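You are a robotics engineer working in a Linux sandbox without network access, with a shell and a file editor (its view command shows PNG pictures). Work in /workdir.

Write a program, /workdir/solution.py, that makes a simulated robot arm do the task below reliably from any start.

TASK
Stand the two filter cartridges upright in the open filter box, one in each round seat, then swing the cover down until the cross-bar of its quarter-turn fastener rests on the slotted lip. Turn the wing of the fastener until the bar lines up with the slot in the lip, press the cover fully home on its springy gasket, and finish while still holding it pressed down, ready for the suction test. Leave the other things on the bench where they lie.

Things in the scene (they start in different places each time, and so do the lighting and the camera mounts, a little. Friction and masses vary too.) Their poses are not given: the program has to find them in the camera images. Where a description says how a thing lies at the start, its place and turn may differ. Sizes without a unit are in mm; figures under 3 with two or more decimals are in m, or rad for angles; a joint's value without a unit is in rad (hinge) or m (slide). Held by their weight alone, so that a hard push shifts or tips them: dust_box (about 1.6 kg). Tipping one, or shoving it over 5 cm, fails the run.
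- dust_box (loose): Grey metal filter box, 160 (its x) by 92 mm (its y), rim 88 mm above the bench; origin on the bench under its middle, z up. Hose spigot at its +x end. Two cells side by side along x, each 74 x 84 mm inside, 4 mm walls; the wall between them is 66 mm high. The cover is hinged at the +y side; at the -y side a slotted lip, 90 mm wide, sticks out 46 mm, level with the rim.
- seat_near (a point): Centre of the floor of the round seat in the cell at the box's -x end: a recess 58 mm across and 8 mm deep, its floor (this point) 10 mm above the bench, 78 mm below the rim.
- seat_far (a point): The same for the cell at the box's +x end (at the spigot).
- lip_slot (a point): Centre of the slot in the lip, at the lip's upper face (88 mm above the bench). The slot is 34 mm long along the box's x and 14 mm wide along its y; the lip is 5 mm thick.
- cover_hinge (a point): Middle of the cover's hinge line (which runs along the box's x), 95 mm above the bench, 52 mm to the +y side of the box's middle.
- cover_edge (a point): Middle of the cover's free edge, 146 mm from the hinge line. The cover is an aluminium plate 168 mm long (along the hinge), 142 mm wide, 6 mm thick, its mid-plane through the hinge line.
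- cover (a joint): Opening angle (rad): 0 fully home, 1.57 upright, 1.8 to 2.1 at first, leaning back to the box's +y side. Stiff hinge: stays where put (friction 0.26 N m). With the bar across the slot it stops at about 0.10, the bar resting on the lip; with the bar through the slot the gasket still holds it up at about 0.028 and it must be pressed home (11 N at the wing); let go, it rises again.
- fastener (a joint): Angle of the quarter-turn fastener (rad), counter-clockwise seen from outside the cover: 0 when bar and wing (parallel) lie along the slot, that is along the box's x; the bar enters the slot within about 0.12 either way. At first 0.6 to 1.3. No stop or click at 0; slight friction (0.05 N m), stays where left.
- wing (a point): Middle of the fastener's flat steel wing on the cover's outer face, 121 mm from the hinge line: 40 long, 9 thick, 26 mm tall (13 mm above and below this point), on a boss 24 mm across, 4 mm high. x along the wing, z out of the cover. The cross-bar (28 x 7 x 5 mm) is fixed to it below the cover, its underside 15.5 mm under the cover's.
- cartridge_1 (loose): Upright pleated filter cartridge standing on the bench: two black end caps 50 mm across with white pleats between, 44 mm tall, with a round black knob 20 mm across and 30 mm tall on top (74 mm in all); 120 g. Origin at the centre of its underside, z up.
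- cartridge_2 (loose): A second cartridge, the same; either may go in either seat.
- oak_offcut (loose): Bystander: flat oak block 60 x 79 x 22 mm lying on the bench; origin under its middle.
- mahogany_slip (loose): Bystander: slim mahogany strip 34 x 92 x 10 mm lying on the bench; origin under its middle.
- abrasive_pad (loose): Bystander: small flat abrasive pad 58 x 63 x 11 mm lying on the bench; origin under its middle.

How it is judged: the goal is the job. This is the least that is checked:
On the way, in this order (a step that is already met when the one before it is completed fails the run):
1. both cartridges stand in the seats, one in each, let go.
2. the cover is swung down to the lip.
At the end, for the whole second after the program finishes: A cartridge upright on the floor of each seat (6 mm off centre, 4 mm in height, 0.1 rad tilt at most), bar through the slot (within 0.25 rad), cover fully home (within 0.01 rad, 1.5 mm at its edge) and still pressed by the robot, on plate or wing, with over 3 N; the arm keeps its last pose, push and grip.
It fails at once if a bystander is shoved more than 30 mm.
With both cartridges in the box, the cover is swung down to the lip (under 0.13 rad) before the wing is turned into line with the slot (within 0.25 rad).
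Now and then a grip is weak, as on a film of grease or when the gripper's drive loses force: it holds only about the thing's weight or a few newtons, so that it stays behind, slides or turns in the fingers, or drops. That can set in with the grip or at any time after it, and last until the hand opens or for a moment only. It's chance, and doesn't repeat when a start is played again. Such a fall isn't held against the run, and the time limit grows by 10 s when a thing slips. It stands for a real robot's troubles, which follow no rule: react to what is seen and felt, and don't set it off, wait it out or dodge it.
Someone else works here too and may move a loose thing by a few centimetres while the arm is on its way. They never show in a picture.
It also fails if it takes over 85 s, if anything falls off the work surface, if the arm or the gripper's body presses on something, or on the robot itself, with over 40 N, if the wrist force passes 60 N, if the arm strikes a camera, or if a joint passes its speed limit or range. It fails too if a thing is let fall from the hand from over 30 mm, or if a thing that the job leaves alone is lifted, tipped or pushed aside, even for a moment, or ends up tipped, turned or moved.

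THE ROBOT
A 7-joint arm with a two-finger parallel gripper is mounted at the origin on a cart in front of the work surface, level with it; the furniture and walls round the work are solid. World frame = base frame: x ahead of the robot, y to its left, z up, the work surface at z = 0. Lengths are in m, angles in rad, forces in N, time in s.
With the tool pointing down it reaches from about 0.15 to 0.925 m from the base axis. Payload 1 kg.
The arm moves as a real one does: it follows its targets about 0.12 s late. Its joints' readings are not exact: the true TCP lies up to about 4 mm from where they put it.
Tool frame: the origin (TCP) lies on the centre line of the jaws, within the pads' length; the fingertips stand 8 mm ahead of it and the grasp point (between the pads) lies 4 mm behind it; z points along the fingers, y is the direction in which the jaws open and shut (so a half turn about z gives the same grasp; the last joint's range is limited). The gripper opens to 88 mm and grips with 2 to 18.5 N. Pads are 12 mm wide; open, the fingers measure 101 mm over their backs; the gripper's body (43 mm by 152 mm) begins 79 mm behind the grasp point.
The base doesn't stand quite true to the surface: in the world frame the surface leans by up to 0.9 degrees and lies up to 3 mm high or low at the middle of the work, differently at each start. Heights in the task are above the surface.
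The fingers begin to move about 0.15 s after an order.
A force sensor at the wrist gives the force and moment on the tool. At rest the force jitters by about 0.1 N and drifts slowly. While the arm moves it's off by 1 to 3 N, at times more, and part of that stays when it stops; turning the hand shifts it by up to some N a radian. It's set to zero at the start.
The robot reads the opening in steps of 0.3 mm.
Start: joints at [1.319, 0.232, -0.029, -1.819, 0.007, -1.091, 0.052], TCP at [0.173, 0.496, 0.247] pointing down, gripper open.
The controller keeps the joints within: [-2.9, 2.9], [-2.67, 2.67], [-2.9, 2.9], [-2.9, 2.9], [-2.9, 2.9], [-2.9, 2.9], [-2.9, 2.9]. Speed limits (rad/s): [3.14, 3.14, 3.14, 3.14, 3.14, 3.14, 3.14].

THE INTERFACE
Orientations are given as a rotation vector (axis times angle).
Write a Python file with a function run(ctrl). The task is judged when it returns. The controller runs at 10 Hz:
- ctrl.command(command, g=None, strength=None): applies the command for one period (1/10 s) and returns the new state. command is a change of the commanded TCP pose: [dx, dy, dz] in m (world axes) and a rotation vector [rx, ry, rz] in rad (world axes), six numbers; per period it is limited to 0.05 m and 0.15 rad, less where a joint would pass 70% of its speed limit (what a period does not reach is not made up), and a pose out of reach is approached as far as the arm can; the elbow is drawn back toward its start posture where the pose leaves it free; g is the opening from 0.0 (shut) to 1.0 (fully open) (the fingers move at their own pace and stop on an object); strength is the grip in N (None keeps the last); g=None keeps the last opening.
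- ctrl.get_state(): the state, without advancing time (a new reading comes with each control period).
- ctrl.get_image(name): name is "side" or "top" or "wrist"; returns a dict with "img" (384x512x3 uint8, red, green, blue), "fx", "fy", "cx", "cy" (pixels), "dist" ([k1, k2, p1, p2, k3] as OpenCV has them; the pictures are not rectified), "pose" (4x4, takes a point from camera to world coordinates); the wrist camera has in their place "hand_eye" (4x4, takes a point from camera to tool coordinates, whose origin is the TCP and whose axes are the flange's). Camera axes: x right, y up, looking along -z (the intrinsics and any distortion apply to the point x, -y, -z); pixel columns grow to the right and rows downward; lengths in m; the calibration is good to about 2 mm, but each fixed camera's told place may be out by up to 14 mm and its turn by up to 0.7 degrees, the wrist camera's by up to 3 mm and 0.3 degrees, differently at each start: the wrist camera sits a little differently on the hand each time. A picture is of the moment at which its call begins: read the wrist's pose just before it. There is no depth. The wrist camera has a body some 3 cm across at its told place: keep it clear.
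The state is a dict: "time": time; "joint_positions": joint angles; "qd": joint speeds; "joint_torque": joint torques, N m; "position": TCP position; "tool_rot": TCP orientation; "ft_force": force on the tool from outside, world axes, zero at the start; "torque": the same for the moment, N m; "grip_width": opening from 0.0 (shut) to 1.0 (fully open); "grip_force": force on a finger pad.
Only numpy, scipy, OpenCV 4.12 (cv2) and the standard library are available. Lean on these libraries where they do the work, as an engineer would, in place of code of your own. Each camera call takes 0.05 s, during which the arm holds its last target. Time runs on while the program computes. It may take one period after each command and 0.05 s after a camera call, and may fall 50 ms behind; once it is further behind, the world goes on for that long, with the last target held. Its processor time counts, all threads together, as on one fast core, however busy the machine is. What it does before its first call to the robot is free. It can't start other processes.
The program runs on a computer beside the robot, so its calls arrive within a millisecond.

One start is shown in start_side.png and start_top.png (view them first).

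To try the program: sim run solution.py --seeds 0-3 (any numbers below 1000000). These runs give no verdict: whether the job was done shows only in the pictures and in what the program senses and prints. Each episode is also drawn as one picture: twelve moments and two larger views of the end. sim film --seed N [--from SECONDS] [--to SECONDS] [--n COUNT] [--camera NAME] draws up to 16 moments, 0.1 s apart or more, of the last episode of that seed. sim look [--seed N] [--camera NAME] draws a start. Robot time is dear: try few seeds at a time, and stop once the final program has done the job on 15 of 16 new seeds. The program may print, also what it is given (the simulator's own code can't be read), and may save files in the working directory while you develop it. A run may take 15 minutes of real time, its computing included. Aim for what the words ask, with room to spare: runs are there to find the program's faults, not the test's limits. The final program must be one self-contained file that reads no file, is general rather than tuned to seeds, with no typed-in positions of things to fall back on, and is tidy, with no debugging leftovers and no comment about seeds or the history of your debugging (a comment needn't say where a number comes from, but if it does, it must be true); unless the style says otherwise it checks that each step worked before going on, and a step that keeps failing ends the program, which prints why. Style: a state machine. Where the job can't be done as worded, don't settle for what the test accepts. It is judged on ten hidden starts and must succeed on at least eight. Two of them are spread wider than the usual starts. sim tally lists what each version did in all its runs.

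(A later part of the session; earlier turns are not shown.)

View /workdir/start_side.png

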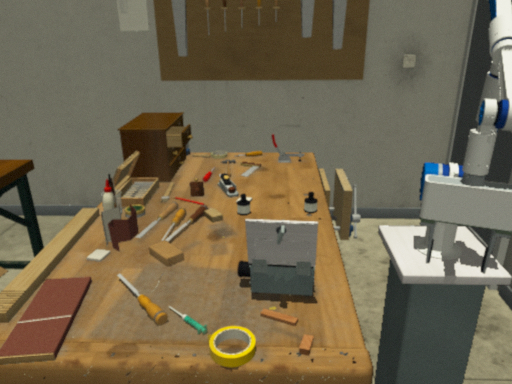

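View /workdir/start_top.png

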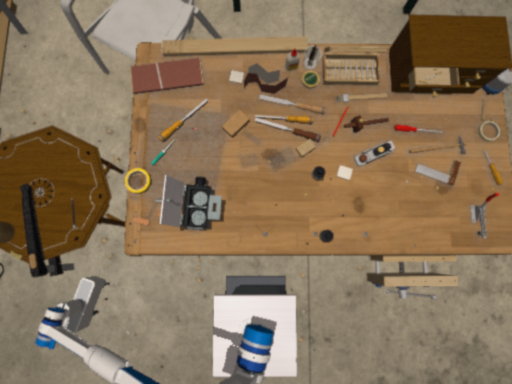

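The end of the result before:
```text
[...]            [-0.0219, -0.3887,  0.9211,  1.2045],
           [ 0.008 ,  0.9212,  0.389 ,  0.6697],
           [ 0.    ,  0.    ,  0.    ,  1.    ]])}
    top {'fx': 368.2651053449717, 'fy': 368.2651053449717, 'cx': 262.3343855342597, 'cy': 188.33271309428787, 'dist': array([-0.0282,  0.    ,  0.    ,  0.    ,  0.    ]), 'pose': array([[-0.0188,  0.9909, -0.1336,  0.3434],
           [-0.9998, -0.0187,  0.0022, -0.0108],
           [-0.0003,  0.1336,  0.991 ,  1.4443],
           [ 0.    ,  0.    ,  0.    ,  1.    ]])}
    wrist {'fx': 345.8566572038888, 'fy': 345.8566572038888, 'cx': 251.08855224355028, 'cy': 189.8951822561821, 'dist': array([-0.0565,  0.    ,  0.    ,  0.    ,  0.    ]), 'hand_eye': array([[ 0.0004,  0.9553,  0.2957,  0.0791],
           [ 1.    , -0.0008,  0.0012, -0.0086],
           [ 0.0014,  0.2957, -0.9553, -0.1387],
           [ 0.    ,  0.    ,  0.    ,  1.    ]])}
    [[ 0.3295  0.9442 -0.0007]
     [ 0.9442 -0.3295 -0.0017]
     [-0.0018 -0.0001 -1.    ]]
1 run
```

```bash
cd /workdir; cat > dev/p1.py <<'E'
import numpy as np, cv2, pickle, time
from scipy.spatial.transform import Rotation as R
np.set_printoptions(precision=4,suppress=True,linewidth=150)
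def down(yaw): return R.from_euler('z',yaw)*R.from_euler('x',np.pi)
def run(ctrl):
    s=ctrl.get_state(); P=[s['position'].copy(),R.from_rotvec(s['tool_rot'])]
    log=[];shots=[]
    def snap(n):
        s=ctrl.get_state(); im=ctrl.get_image(n); shots.append((n,s,im))
    def move(p,r,g=None,v=0.35,w=1.2,settle=5):
        p=np.array(p);dp=p-P[0];dr=(r*P[1].inv()).as_rotvec()
        n=int(np.ceil(max(np.linalg.norm(dp)/v,np.linalg.norm(dr)/w)*15))+2
        u=np.linspace(0,1,n+1);u=u*u*(3-2*u)
        for k in np.diff(u):
            s=ctrl.command(np.r_[dp*k,dr*k],g);log.append(s)
        P[:]=[p,r]
        for i in range(settle):
            s=ctrl.command(np.zeros(6));log.append(s)
            print(i,(s['position']-p)*1000,(R.from_rotvec(s['tool_rot'])*r.inv()).as_rotvec(),s['ft_force'])
        print(s['time'],s['joint_positions'])
    snap('top');snap('side')
    move([0.3,0.4,0.32],down(0.6))
    move([0.5,0.12,0.30],down(-1.57));snap('wrist');snap('side');snap('top')
    move([0.5,0.06,0.25],down(-1.57));snap('wrist')
    move([0.5,-0.15,0.25],down(-1.57));snap('wrist')
    move([0.52,-0.19,0.12],down(-1.57));snap('wrist')
    move([0.52,-0.19,0.12],down(-1.57),g=0.25);snap('wrist')
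    move([0.52,-0.19,0.12],down(-1.57),g=0.0);snap('wrist');snap('side')
    pickle.dump((shots,log),open('/workdir/dev/d/p1.pkl','wb'))
E
sim run dev/p1.py --seeds 1; python3 -c "
import pickle,cv2,numpy as np
sh,log=pickle.load(open('dev/d/p1.pkl','rb'))
a=[s[2]['img'][...,::-1] for s in sh[2:]]+[sh[0][2]['img']]
cv2.imwrite('m1.png',np.vstack([np.hstack(a[i:i+3]) for i in (0,3,6)]))"
```

View /workdir/m1.png

```text
seed 1: ran (12.25 s)
  peaks (forces smoothed over 0.04 s; joint_speed as a share of its limit): {'wrist_N': 0.47, 'joint_speed': 0.22}
  printed:
    0 [-0.718   1.0642 -0.1338] [ 0.0011 -0.0018  0.0068] [-0.5002 -0.0122 -0.0973]
    1 [ 0.7974 -0.3783  0.43  ] [ 0.0008 -0.0012 -0.0015] [-0.5056 -0.2506  0.2619]
    2 [0.5682 0.1146 0.6675] [ 0.001  -0.0013 -0.0012] [-0.4541 -0.0541  0.1617]
    3 [0.3842 0.6422 0.939 ] [ 0.0015 -0.0017 -0.0003] [-0.5446 -0.271  -0.0165]
    4 [0.4502 0.9487 1.2477] [ 0.002  -0.0021 -0.    ] [-0.6531  0.0065 -0.1507]
    1.6 [ 1.1367  0.1482 -0.1645 -1.7493  0.0249 -1.2433  0.366 ]
    0 [-0.3272  0.579   0.5992] [-0.0018  0.0006  0.0029] [-1.2501  0.943  -0.2135]
    1 [0.4212 0.7219 0.1939] [-0.0024  0.0011  0.0007] [-1.1439  1.4873  0.1274]
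    2 [0.9497 0.9645 0.6716] [-0.0022  0.0001  0.0005] [-1.3625  1.2843  0.269 ]
    3 [0.8421 0.8515 0.8579] [-0.0019 -0.0003  0.0003] [-1.3758  1.0533  0.1865]
    4 [0.5546 0.6798 0.8145] [-0.0018 -0.0001  0.0001] [-1.2596  1.4603 -0.1511]
    5.1 [ 0.5646  0.2164 -0.3125 -1.7285  0.0687 -1.2081  1.8044]
    0 [-0.1655  1.2858  1.7969] [-0.002   0.0015 -0.0026] [-1.6469  1.199  -0.443 ]
    1 [0.2794 0.5385 0.5313] [-0.0019  0.0011 -0.0011] [-1.149   1.1757  0.2116]
    2 [ 0.468   0.8214 -0.0339] [-0.0021  0.0015  0.0009] [-1.2587  1.3723 -0.027 ]
    3 [0.4014 0.8795 0.1177] [-0.0021  0.0011  0.0011] [-1.3273  1.4858  0.1638]
    4 [0.3454 0.7938 0.4063] [-0.0019  0.0006  0.0009] [-1.4068  1.199  -0.1847]
    6.35 [ 0.3988  0.2273 -0.2508 -1.8303  0.061  -1.0925  1.6952]
    0 [-0.9635  1.3209  0.9135] [-0.0019 -0.0006 -0.0039] [-1.1924  1.0913 -0.0792]
    1 [-0.3678  0.5612  0.6601] [-0.0015 -0.0001 -0.0014] [-1.1358  1.0558  0.0211]
    2 [0.3062 0.8683 0.2723] [-0.0016  0.0007  0.0011] [-1.3377  1.215   0.4947]
    3 [0.8701 0.8946 0.3032] [-0.0018  0.0006  0.0015] [-1.2141  1.2478  0.0692]
    4 [1.1634 0.7224 0.8225] [-0.0021 -0.0003  0.0012] [-1.1418  1.3156  0.3273]
    8.0 [-0.0289  0.2584 -0.2392 -1.7896  0.0658 -1.1007  1.2786]
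    0 [-0.7046  1.0746  2.4742] [-0.0012  0.002  -0.0012] [-1.3927  1.2265 -0.5659]
    1 [0.1073 0.5093 1.1862] [-0.0016  0.0002  0.0001] [-1.0118  1.2067 -0.0868]
    2 [0.3649 0.5257 0.6512] [-0.0017  0.0002  0.0004] [-1.0707  1.2747  0.197 ]
    3 [0.2823 0.6323 0.2196] [-0.0016  0.0009  0.0005] [-1.0087  1.3654  0.0532]
    4 [0.2819 0.6274 0.3413] [-0.0016  0.0007  0.0005] [-1.2474  1.127   0.0741]
    9.35 [-0.1799  0.4434 -0.1437 -1.8603  0.0799 -0.8436  1.2065]
    0 [0.2344 0.4974 0.699 ] [-0.0018  0.0002  0.0001] [-1.2293  1.2685  0.1365]
    1 [0.216  0.4824 0.7127] [-0.0018  0.0002  0.0001] [-1.3011  1.2225  0.2029]
    2 [0.2026 0.4683 0.726 ] [-0.0018  0.0002  0.    ] [-1.213   1.1797  0.166 ]
    3 [0.2109 0.451  0.7293] [-0.0018  0.0002  0.    ] [-1.195   1.2925  0.0519]
    4 [0.211  0.4409 0.7304] [-0.0018  0.0001 -0.    ] [-1.3303  1.336  -0.0324]
    10.1 [-0.203   0.4369 -0.1141 -1.8653  0.0623 -0.8424  1.222 ]
    0 [0.2134 0.4629 0.727 ] [-0.0018  0.0002  0.    ] [-1.1488  1.395   0.166 ]
    1 [0.2161 0.4657 0.7235] [-0.0018  0.0001  0.    ] [-1.0527  1.2861  0.1451]
    2 [0.2249 0.46   0.7301] [-0.0018  0.0001  0.    ] [-1.193   1.2894  0.2448]
    3 [0.2242 0.444  0.723 ] [-0.0018  0.0001  0.    ] [-1.0947  1.3626  0.1754]
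    4 [0.2311 0.4538 0.7323] [-0.0018  0.0001  0.    ] [-1.2513  1.2979  0.0846]
    10.85 [-0.2207  0.4328 -0.0914 -1.8691  0.049  -0.8415  1.2336]
seed 1 drawn, picture: /workdir/pics/film_2_1.png
1 run
```

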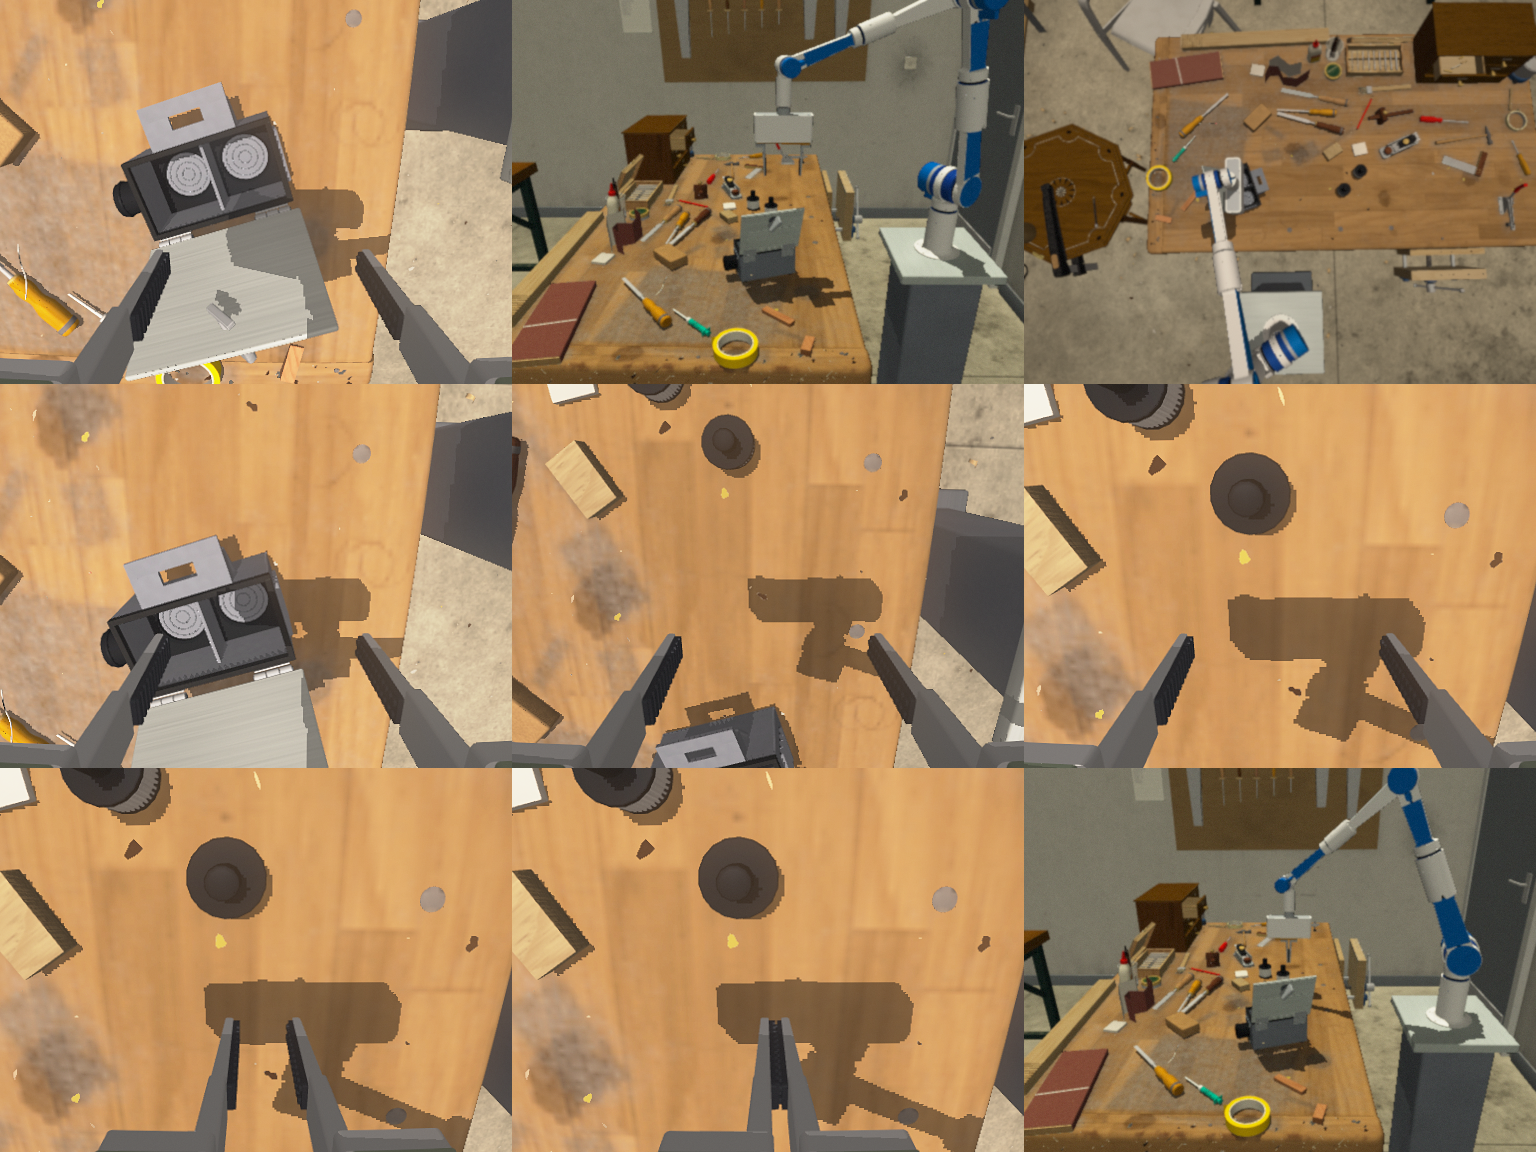

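```bash
cd /workdir; python3 -c "
import pickle,cv2,numpy as np
sh,log=pickle.load(open('dev/d/p1.pkl','rb'))
a=sh[2][2]['img'][...,::-1]
cv2.imwrite('m1.png',cv2.resize(a[60:384,90:370],None,fx=4,fy=4,interpolation=cv2.INTER_CUBIC))
a=sh[0][2]['img'][...,::-1];b=sh[1][2]['img'][...,::-1]
cv2.imwrite('m2.png',np.vstack([cv2.resize(a[130:240,160:360],None,fx=6,fy=6,interpolation=cv2.INTER_CUBIC),cv2.resize(b[180:300,150:350],None,fx=6,fy=6,interpolation=cv2.INTER_CUBIC)]))"
```

View /workdir/m1.png

View /workdir/m2.png

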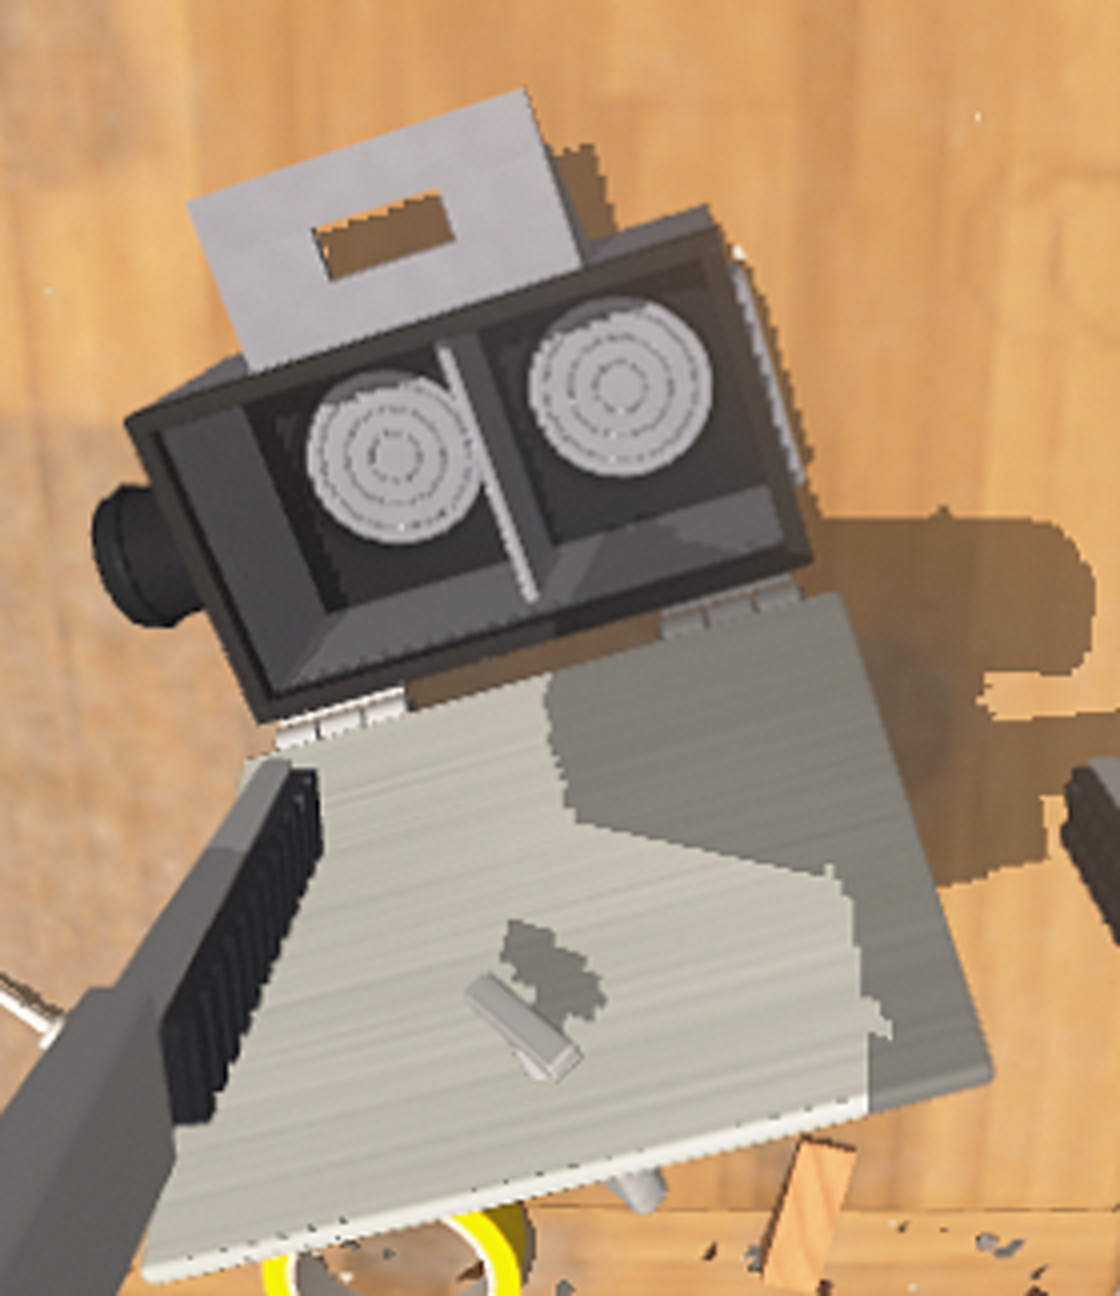

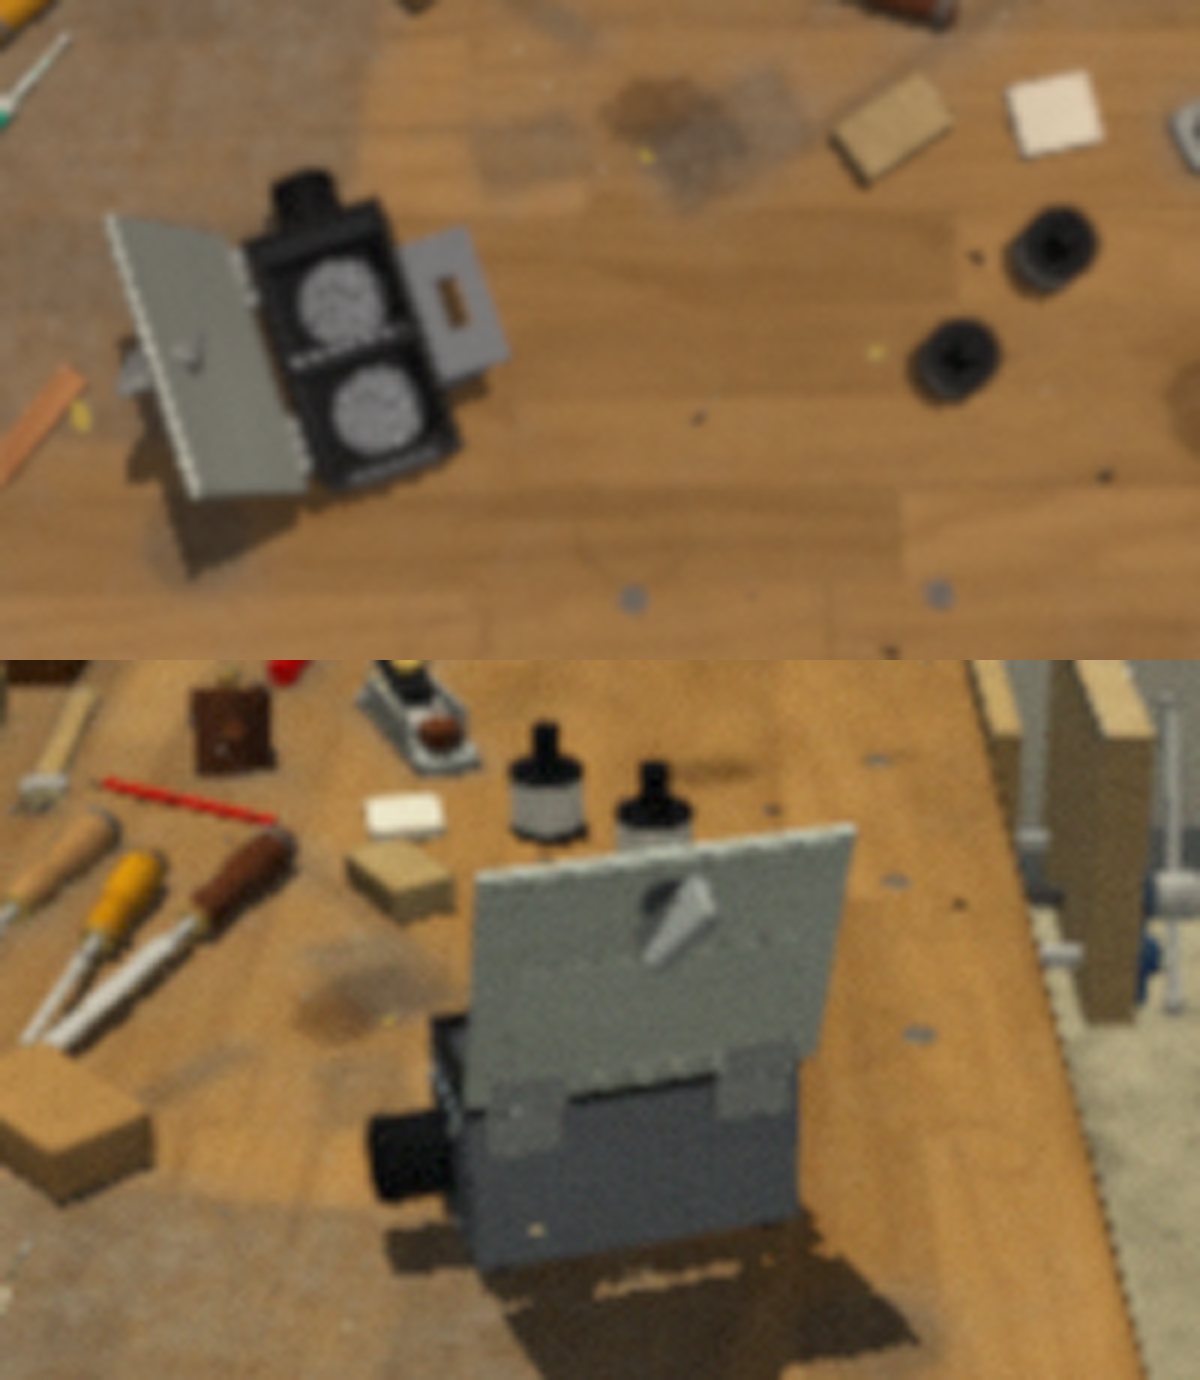

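```bash
cd /workdir; mkdir -p dev/top; for s in $(seq 1 24); do f=$(sim look --seed $s --camera top | awk '{print $2}'); mv $f dev/top/$s.png; done
cat > dev/vis.py <<'E'
import numpy as np, cv2
from scipy.spatial.transform import Rotation as R
from scipy.optimize import least_squares
MM=1e-3
def pose(p,r):
    T=np.eye(4);T[:3,:3]=r.as_matrix();T[:3,3]=p;return T
def apply(T,p): return np.asarray(p,float)@T[:3,:3].T+T[:3,3]
class View:
    def __init__(s,shot,T):
        s.rgb=shot['img'];s.T=T;s.eye=T[:3,3]
        s.f=np.array([shot['fx'],shot['fy']]);s.c=np.array([shot['cx'],shot['cy']]);s.k=np.asarray(shot['dist'],float)
        s.K=np.array([[s.f[0],0,s.c[0]],[0,s.f[1],s.c[1]],[0,0,1]])
        im=s.rgb.astype(np.float32);tot=im.sum(2)+12
        s.warm=(im[...,0]-im[...,2])/tot
        s.light=np.log(tot)
    def project(s,p):
        q=(np.asarray(p,float)-s.eye)@s.T[:3,:3]
        z=np.maximum(-q[...,2],1e-3)
        n=np.stack([q[...,0]/z,-q[...,1]/z],-1)
        r2=np.minimum((n*n).sum(-1,keepdims=True),2)
        return n*(1+s.k[0]*r2+s.k[1]*r2**2)*s.f+s.c
    def sample(s,ch,p):
        uv=s.project(p).astype(np.float32)
        return cv2.remap(ch,uv,None,cv2.INTER_LINEAR,borderMode=cv2.BORDER_REPLICATE)
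    def hit(s,uv,z):
        n=cv2.undistortPoints(np.array(uv,float).reshape(-1,1,2),s.K,s.k)[:,0]
        d=np.c_[n[:,0],-n[:,1],-np.ones(len(n))]@s.T[:3,:3].T
        return s.eye+d*((z-s.eye[2])/d[:,2])[:,None]
def grid(c,half,step,z):
    xs=c[0]+np.arange(-half[0],half[0]+1e-9,step);ys=c[1]+np.arange(-half[1],half[1]+1e-9,step)
    X,Y=np.meshgrid(xs,ys,indexing='ij');return np.dstack([X,Y,np.full_like(X,z)])
def mean_k(m): return m.astype(np.float32)/m.sum()
def corr(im,k): return cv2.filter2D(im,-1,k,borderType=cv2.BORDER_REPLICATE)
def search_box(v):
    step=4*MM
    G=grid((0.55,0),(0.36,0.6),step,0.088);G0=G.copy();G0[...,2]=0.015
    W=v.sample(v.warm,G);w0=np.percentile(W,70);W=np.clip(W/w0,0,1)
    L=v.sample(v.light,G);L0=v.sample(v.light,G0)
    k=grid((0,0),(0.128,0.128),step,0)/MM
    best=(-9,)
    for a in np.arange(-np.pi,np.pi,0.1):
        x=k[...,0]*np.cos(a)+k[...,1]*np.sin(a);y=-k[...,0]*np.sin(a)+k[...,1]*np.cos(a)
        body=(abs(x)<80)&(abs(y)<46);lip=(abs(x)<45)&(y<-46)&(y>-92)
        ring=(abs(x)<65)&(y<-52)&(y>-112)&~lip
        seats=np.hypot(abs(x)-39,y)<26
        rim=body&((abs(x)>70)|(abs(y)>36))
        S=corr(W,mean_k(ring)-.5*mean_k(lip)-.5*mean_k(body))+0.3*np.minimum(corr(L0,mean_k(seats))-corr(L,mean_k(rim)),1.2)+0.2*np.minimum(corr(L,mean_k(lip)-mean_k(rim)),1.2)
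        i=np.unravel_index(S.argmax(),S.shape)
        if S[i]>best[0]: best=(S[i],*G[i][:2],a)
    return best
def search_carts(v,n=4):
    step=3*MM
    G=grid((0.55,0),(0.36,0.6),step,0.035)
    W=v.sample(v.warm,G);w0=np.percentile(W,70);W=np.clip(W/w0,0,1)
    L=v.sample(v.light,G);L=L-np.median(L)
    D=(1-W)*np.clip(-L/0.5,0,1)
    k=grid((0,0),(0.048,0.048),step,0)/MM;r=np.hypot(k[...,0],k[...,1])
    S=corr(D,mean_k(r<23)-mean_k((r>34)&(r<46)))
    out=[]
    for _ in range(n):
        i=np.unravel_index(S.argmax(),S.shape);out.append((S[i],*G[i][:2]))
        S[np.linalg.norm(G-G[i],axis=2)<0.045]=-9
    return out
E
cat > dev/t1.py <<'E'
import sys;sys.path.insert(0,'dev')
from vis import *
import pickle,time
np.set_printoptions(precision=3,suppress=True,linewidth=200)
sh,_=pickle.load(open('dev/d/p1.pkl','rb'));shot=sh[0][2]
ims=[]
for s in range(1,25):
    shot['img']=cv2.imread(f'dev/top/{s}.png')[...,::-1];v=View(shot,shot['pose'])
    t=time.time();b=search_box(v);c=search_carts(v)
    print(s,np.array(b),np.array(c).ravel(),round(time.time()-t,2))
    im=shot['img'][...,::-1].copy()
    T=pose([b[1],b[2],0],R.from_euler('z',b[3]))
    P=np.array([[80,46],[80,-46],[45,-46],[45,-92],[-45,-92],[-45,-46],[-80,-46],[-80,46]])*MM
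    cv2.polylines(im,[v.project(apply(T,np.c_[P,np.full(8,.088)])).round().astype(np.int32)],True,(0,255,0))
    for q in c[:2]: cv2.circle(im,v.project([q[1],q[2],.035]).round().astype(int),9,(0,0,255))
    ims.append(im[100:260,130:410])
cv2.imwrite('m1.png',np.vstack([np.hstack(ims[i:i+4]) for i in range(0,24,4)]))
E
python3 dev/t1.py
```

View /workdir/m1.png

```text
1 [1.271 0.534 0.152 0.358] [ 0.826  0.526 -0.234  0.817  0.595 -0.297  0.554  0.523  0.183  0.536  0.622  0.18 ] 1.05
2 [ 1.15   0.582  0.044 -0.242] [ 0.865  0.541 -0.213  0.839  0.505 -0.285  0.541  0.19  -0.093  0.533  0.544  0.081] 1.06
3 [1.229 0.542 0.036 0.358] [ 0.916  0.583 -0.144  0.88   0.493 -0.162  0.614  0.628  0.057  0.542  0.19   0.084] 1.04
4 [ 1.41   0.454  0.132 -0.242] [ 0.885  0.439 -0.351  0.878  0.541 -0.21   0.636  0.538  0.108  0.601  0.523  0.153] 1.02
5 [ 1.292  0.45   0.164 -0.142] [ 0.808  0.418 -0.33   0.804  0.505 -0.216  0.552  0.535  0.153  0.501  0.4    0.21 ] 1.01
6 [1.18  0.466 0.044 0.258] [ 0.561  0.637 -0.141  0.503  0.484 -0.243  0.495  0.217  0.6    0.418  0.547  0.06 ] 1.01
7 [ 1.39   0.442  0.164 -0.242] [ 0.904  0.496 -0.159  0.901  0.592 -0.336  0.631  0.526  0.15   0.531  0.391  0.216] 1.03
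8 [1.012 0.546 0.26  0.258] [ 0.798  0.505 -0.369  0.793  0.439 -0.321  0.545  0.601  0.312  0.537  0.634  0.279] 1.01
9 [ 1.207  0.606 -0.072  0.158] [ 0.887  0.373 -0.24   0.879  0.451 -0.222  0.566  0.679 -0.051  0.557  0.604 -0.102] 1.02
10 [1.131 0.446 0.052 0.058] [ 0.679  0.577 -0.264  0.596  0.49  -0.177  0.467  0.439  0.084  0.459  0.526  0.057] 0.97
11 [ 1.168  0.566  0.116 -0.342] [ 0.889  0.436 -0.297  0.872  0.292 -0.27   0.519  0.502  0.114  0.464  0.655 -0.531] 1.0
12 [ 1.378  0.558  0.164 -0.242] [ 0.881  0.433 -0.321  0.876  0.349 -0.225  0.612  0.64   0.144  0.592  0.517  0.216] 1.02
13 [ 1.137  0.614  0.072 -0.142] [ 0.702  0.661 -0.186  0.695  0.463 -0.327  0.536  0.688  0.093  0.487  0.196  0.075] 1.03
14 [1.17  0.558 0.1   0.258] [ 0.889  0.46  -0.243  0.885  0.352 -0.309  0.572  0.616  0.144  0.528  0.559  0.072] 1.03
15 [ 1.182  0.454  0.056 -0.342] [ 0.634  0.322 -0.327  0.595  0.454 -0.279  0.453  0.406  0.111  0.436  0.457  0.087] 1.01
16 [ 1.323  0.502 -0.04  -0.142] [ 0.9    0.481 -0.33   0.888  0.571 -0.165  0.602  0.583 -0.054  0.524  0.493 -0.069] 1.01
17 [ 1.127  0.546  0.064 -0.042] [ 0.481  0.481 -0.21   0.46   0.439 -0.3    0.381  0.634  0.051  0.321  0.193 -0.093] 1.04
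18 [ 1.274  0.542  0.172 -0.342] [ 0.84   0.418 -0.306  0.827  0.409 -0.168  0.637  0.499  0.225  0.581  0.607  0.192] 1.01
19 [ 1.114  0.506  0.148 -0.342] [ 0.851  0.421 -0.33   0.794  0.547 -0.177  0.485  0.574  0.165  0.477  0.466  0.201] 1.04
20 [ 0.965  0.57   0.008 -0.042] [ 0.624  0.436 -0.129  0.53   0.517  0.03   0.515  0.19   0.105  0.494  0.517 -0.015] 1.02
21 [ 1.16   0.446  0.14  -0.342] [ 0.862  0.466 -0.348  0.738  0.514 -0.246  0.457  0.4    0.192  0.445  0.454  0.174] 0.99
22 [1.324 0.546 0.14  0.058] [ 0.819  0.448 -0.306  0.818  0.472 -0.231  0.578  0.631  0.147  0.491  0.487  0.174] 1.0
23 [ 1.158  0.466  0.116 -0.342] [ 0.83   0.4   -0.225  0.811  0.616 -0.258  0.533  0.19   0.126  0.526  0.421  0.162] 1.01
24 [ 1.214  0.59  -0.024 -0.042] [ 0.858  0.487 -0.351  0.595  0.379 -0.252  0.559  0.586 -0.051  0.536  0.676 -0.027] 1.02
```

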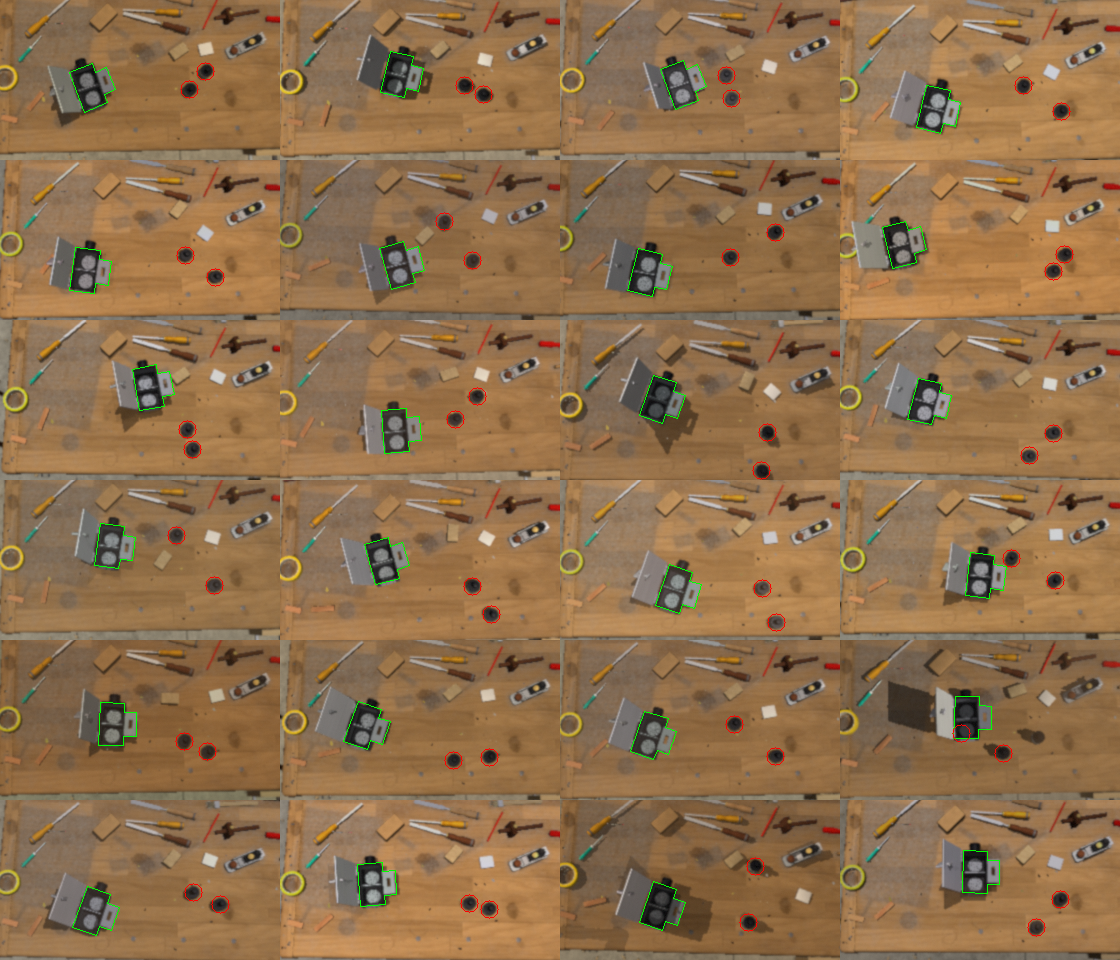

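```bash
cd /workdir; for s in 2 13 17 20 23 6; do f=$(sim look --seed $s --camera wrist | awk '{print $2}'); mv $f dev/top/w$s.png; done; python3 -c "
import pickle,cv2,numpy as np
sh,log=pickle.load(open('dev/d/p1.pkl','rb'))
a=[cv2.imread(f'dev/top/w{s}.png') for s in (2,13,17,20,23,6)]
f=lambda x:cv2.resize(x,None,fx=4,fy=4,interpolation=cv2.INTER_NEAREST)
cv2.imwrite('m1.png',np.vstack([np.hstack([f(np.hstack([x[235:350,115:185],x[235:350,345:415]])) for x in a[i:i+3]]) for i in (0,3)]))
a=sh[8][2]['img'][...,::-1];b=sh[7][2]['img'][...,::-1]
cv2.imwrite('m2.png',np.vstack([f(a[0:170,50:330]),f(a[230:384,100:380])]))"
```

View /workdir/m1.png

View /workdir/m2.png

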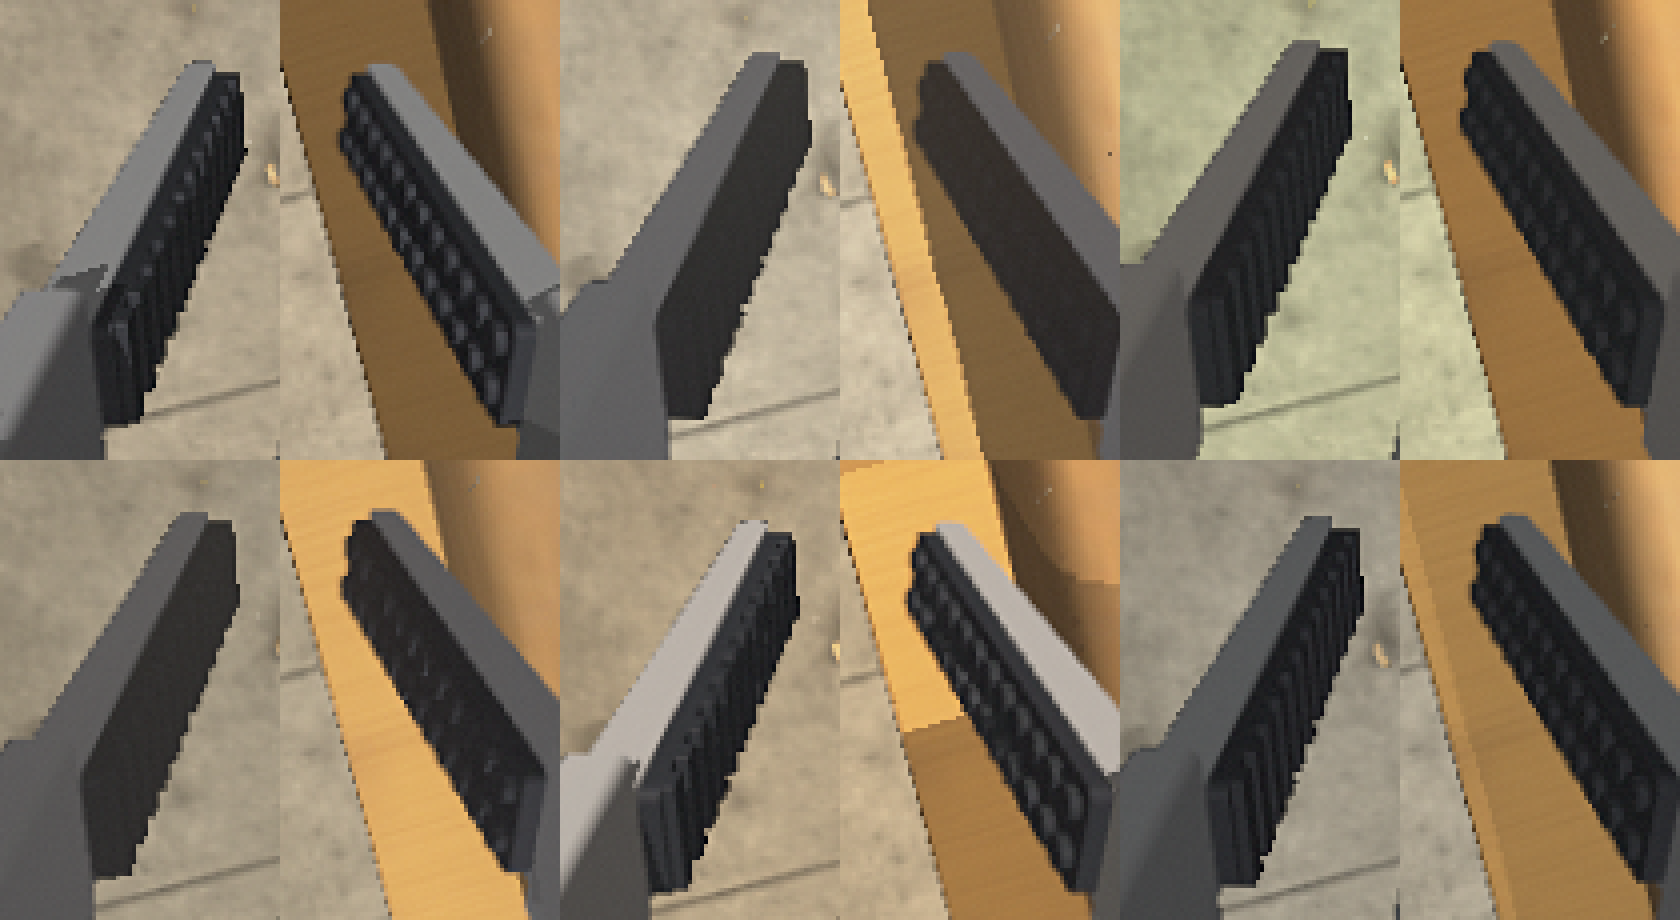

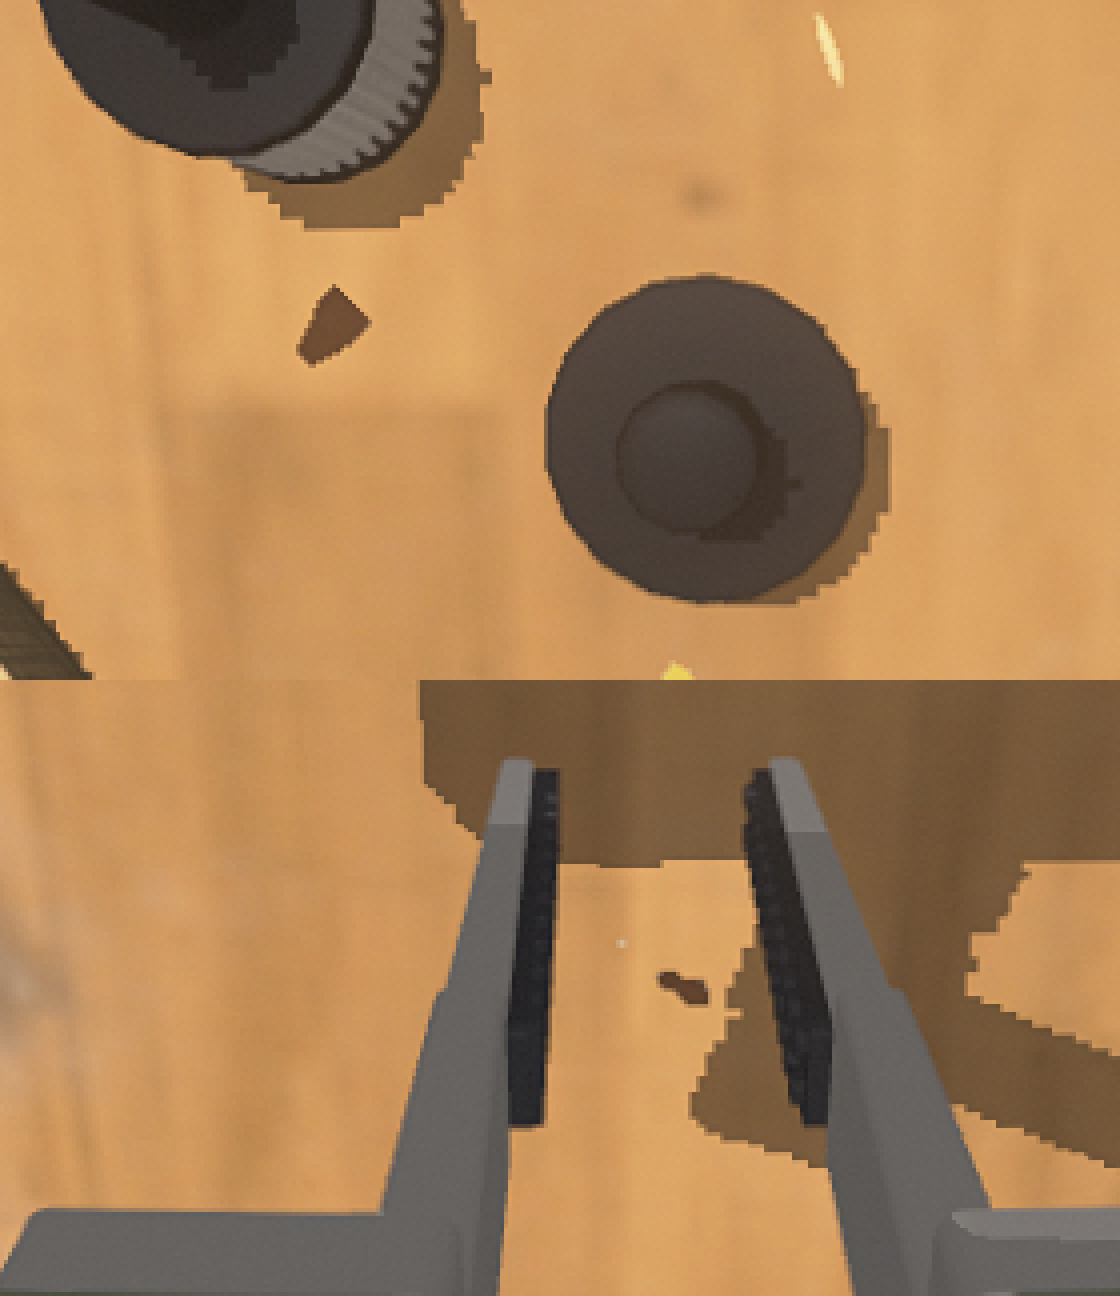

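```bash
cd /workdir; cat > dev/t2.py <<'E'
import sys;sys.path.insert(0,'dev')
from vis import *
import pickle,time
np.set_printoptions(precision=2,suppress=True,linewidth=200)
sh,_=pickle.load(open('dev/d/p1.pkl','rb'))
out=[]
for i,w in ((6,44),(7,11)):
    n,s,shot=sh[i];print(s['grip_width'])
    v=View(shot,shot['hand_eye']);S=8
    im=cv2.resize(shot['img'][...,::-1],None,fx=S,fy=S,interpolation=cv2.INTER_NEAREST)
    w=s['grip_width']*44
    for sg in(-1,1):
      for y in (w,w+3):
        P=np.array([[6,y*sg,8],[-6,y*sg,8],[-6,y*sg,-28],[6,y*sg,-28]])*MM
        cv2.polylines(im,[((v.project(P)+.5)*S).round().astype(np.int32)],True,(0,255,0))
    out.append(np.hstack([im[240*S:355*S,120*S:190*S],im[240*S:355*S,345*S:420*S]]) if i==6 else im[240*S:355*S,200*S:345*S])
cv2.imwrite('m1.png',np.vstack(out))
E
python3 dev/t2.py
```

View /workdir/m1.png

```text
1.0014185201997277
1.0014185201997277
```

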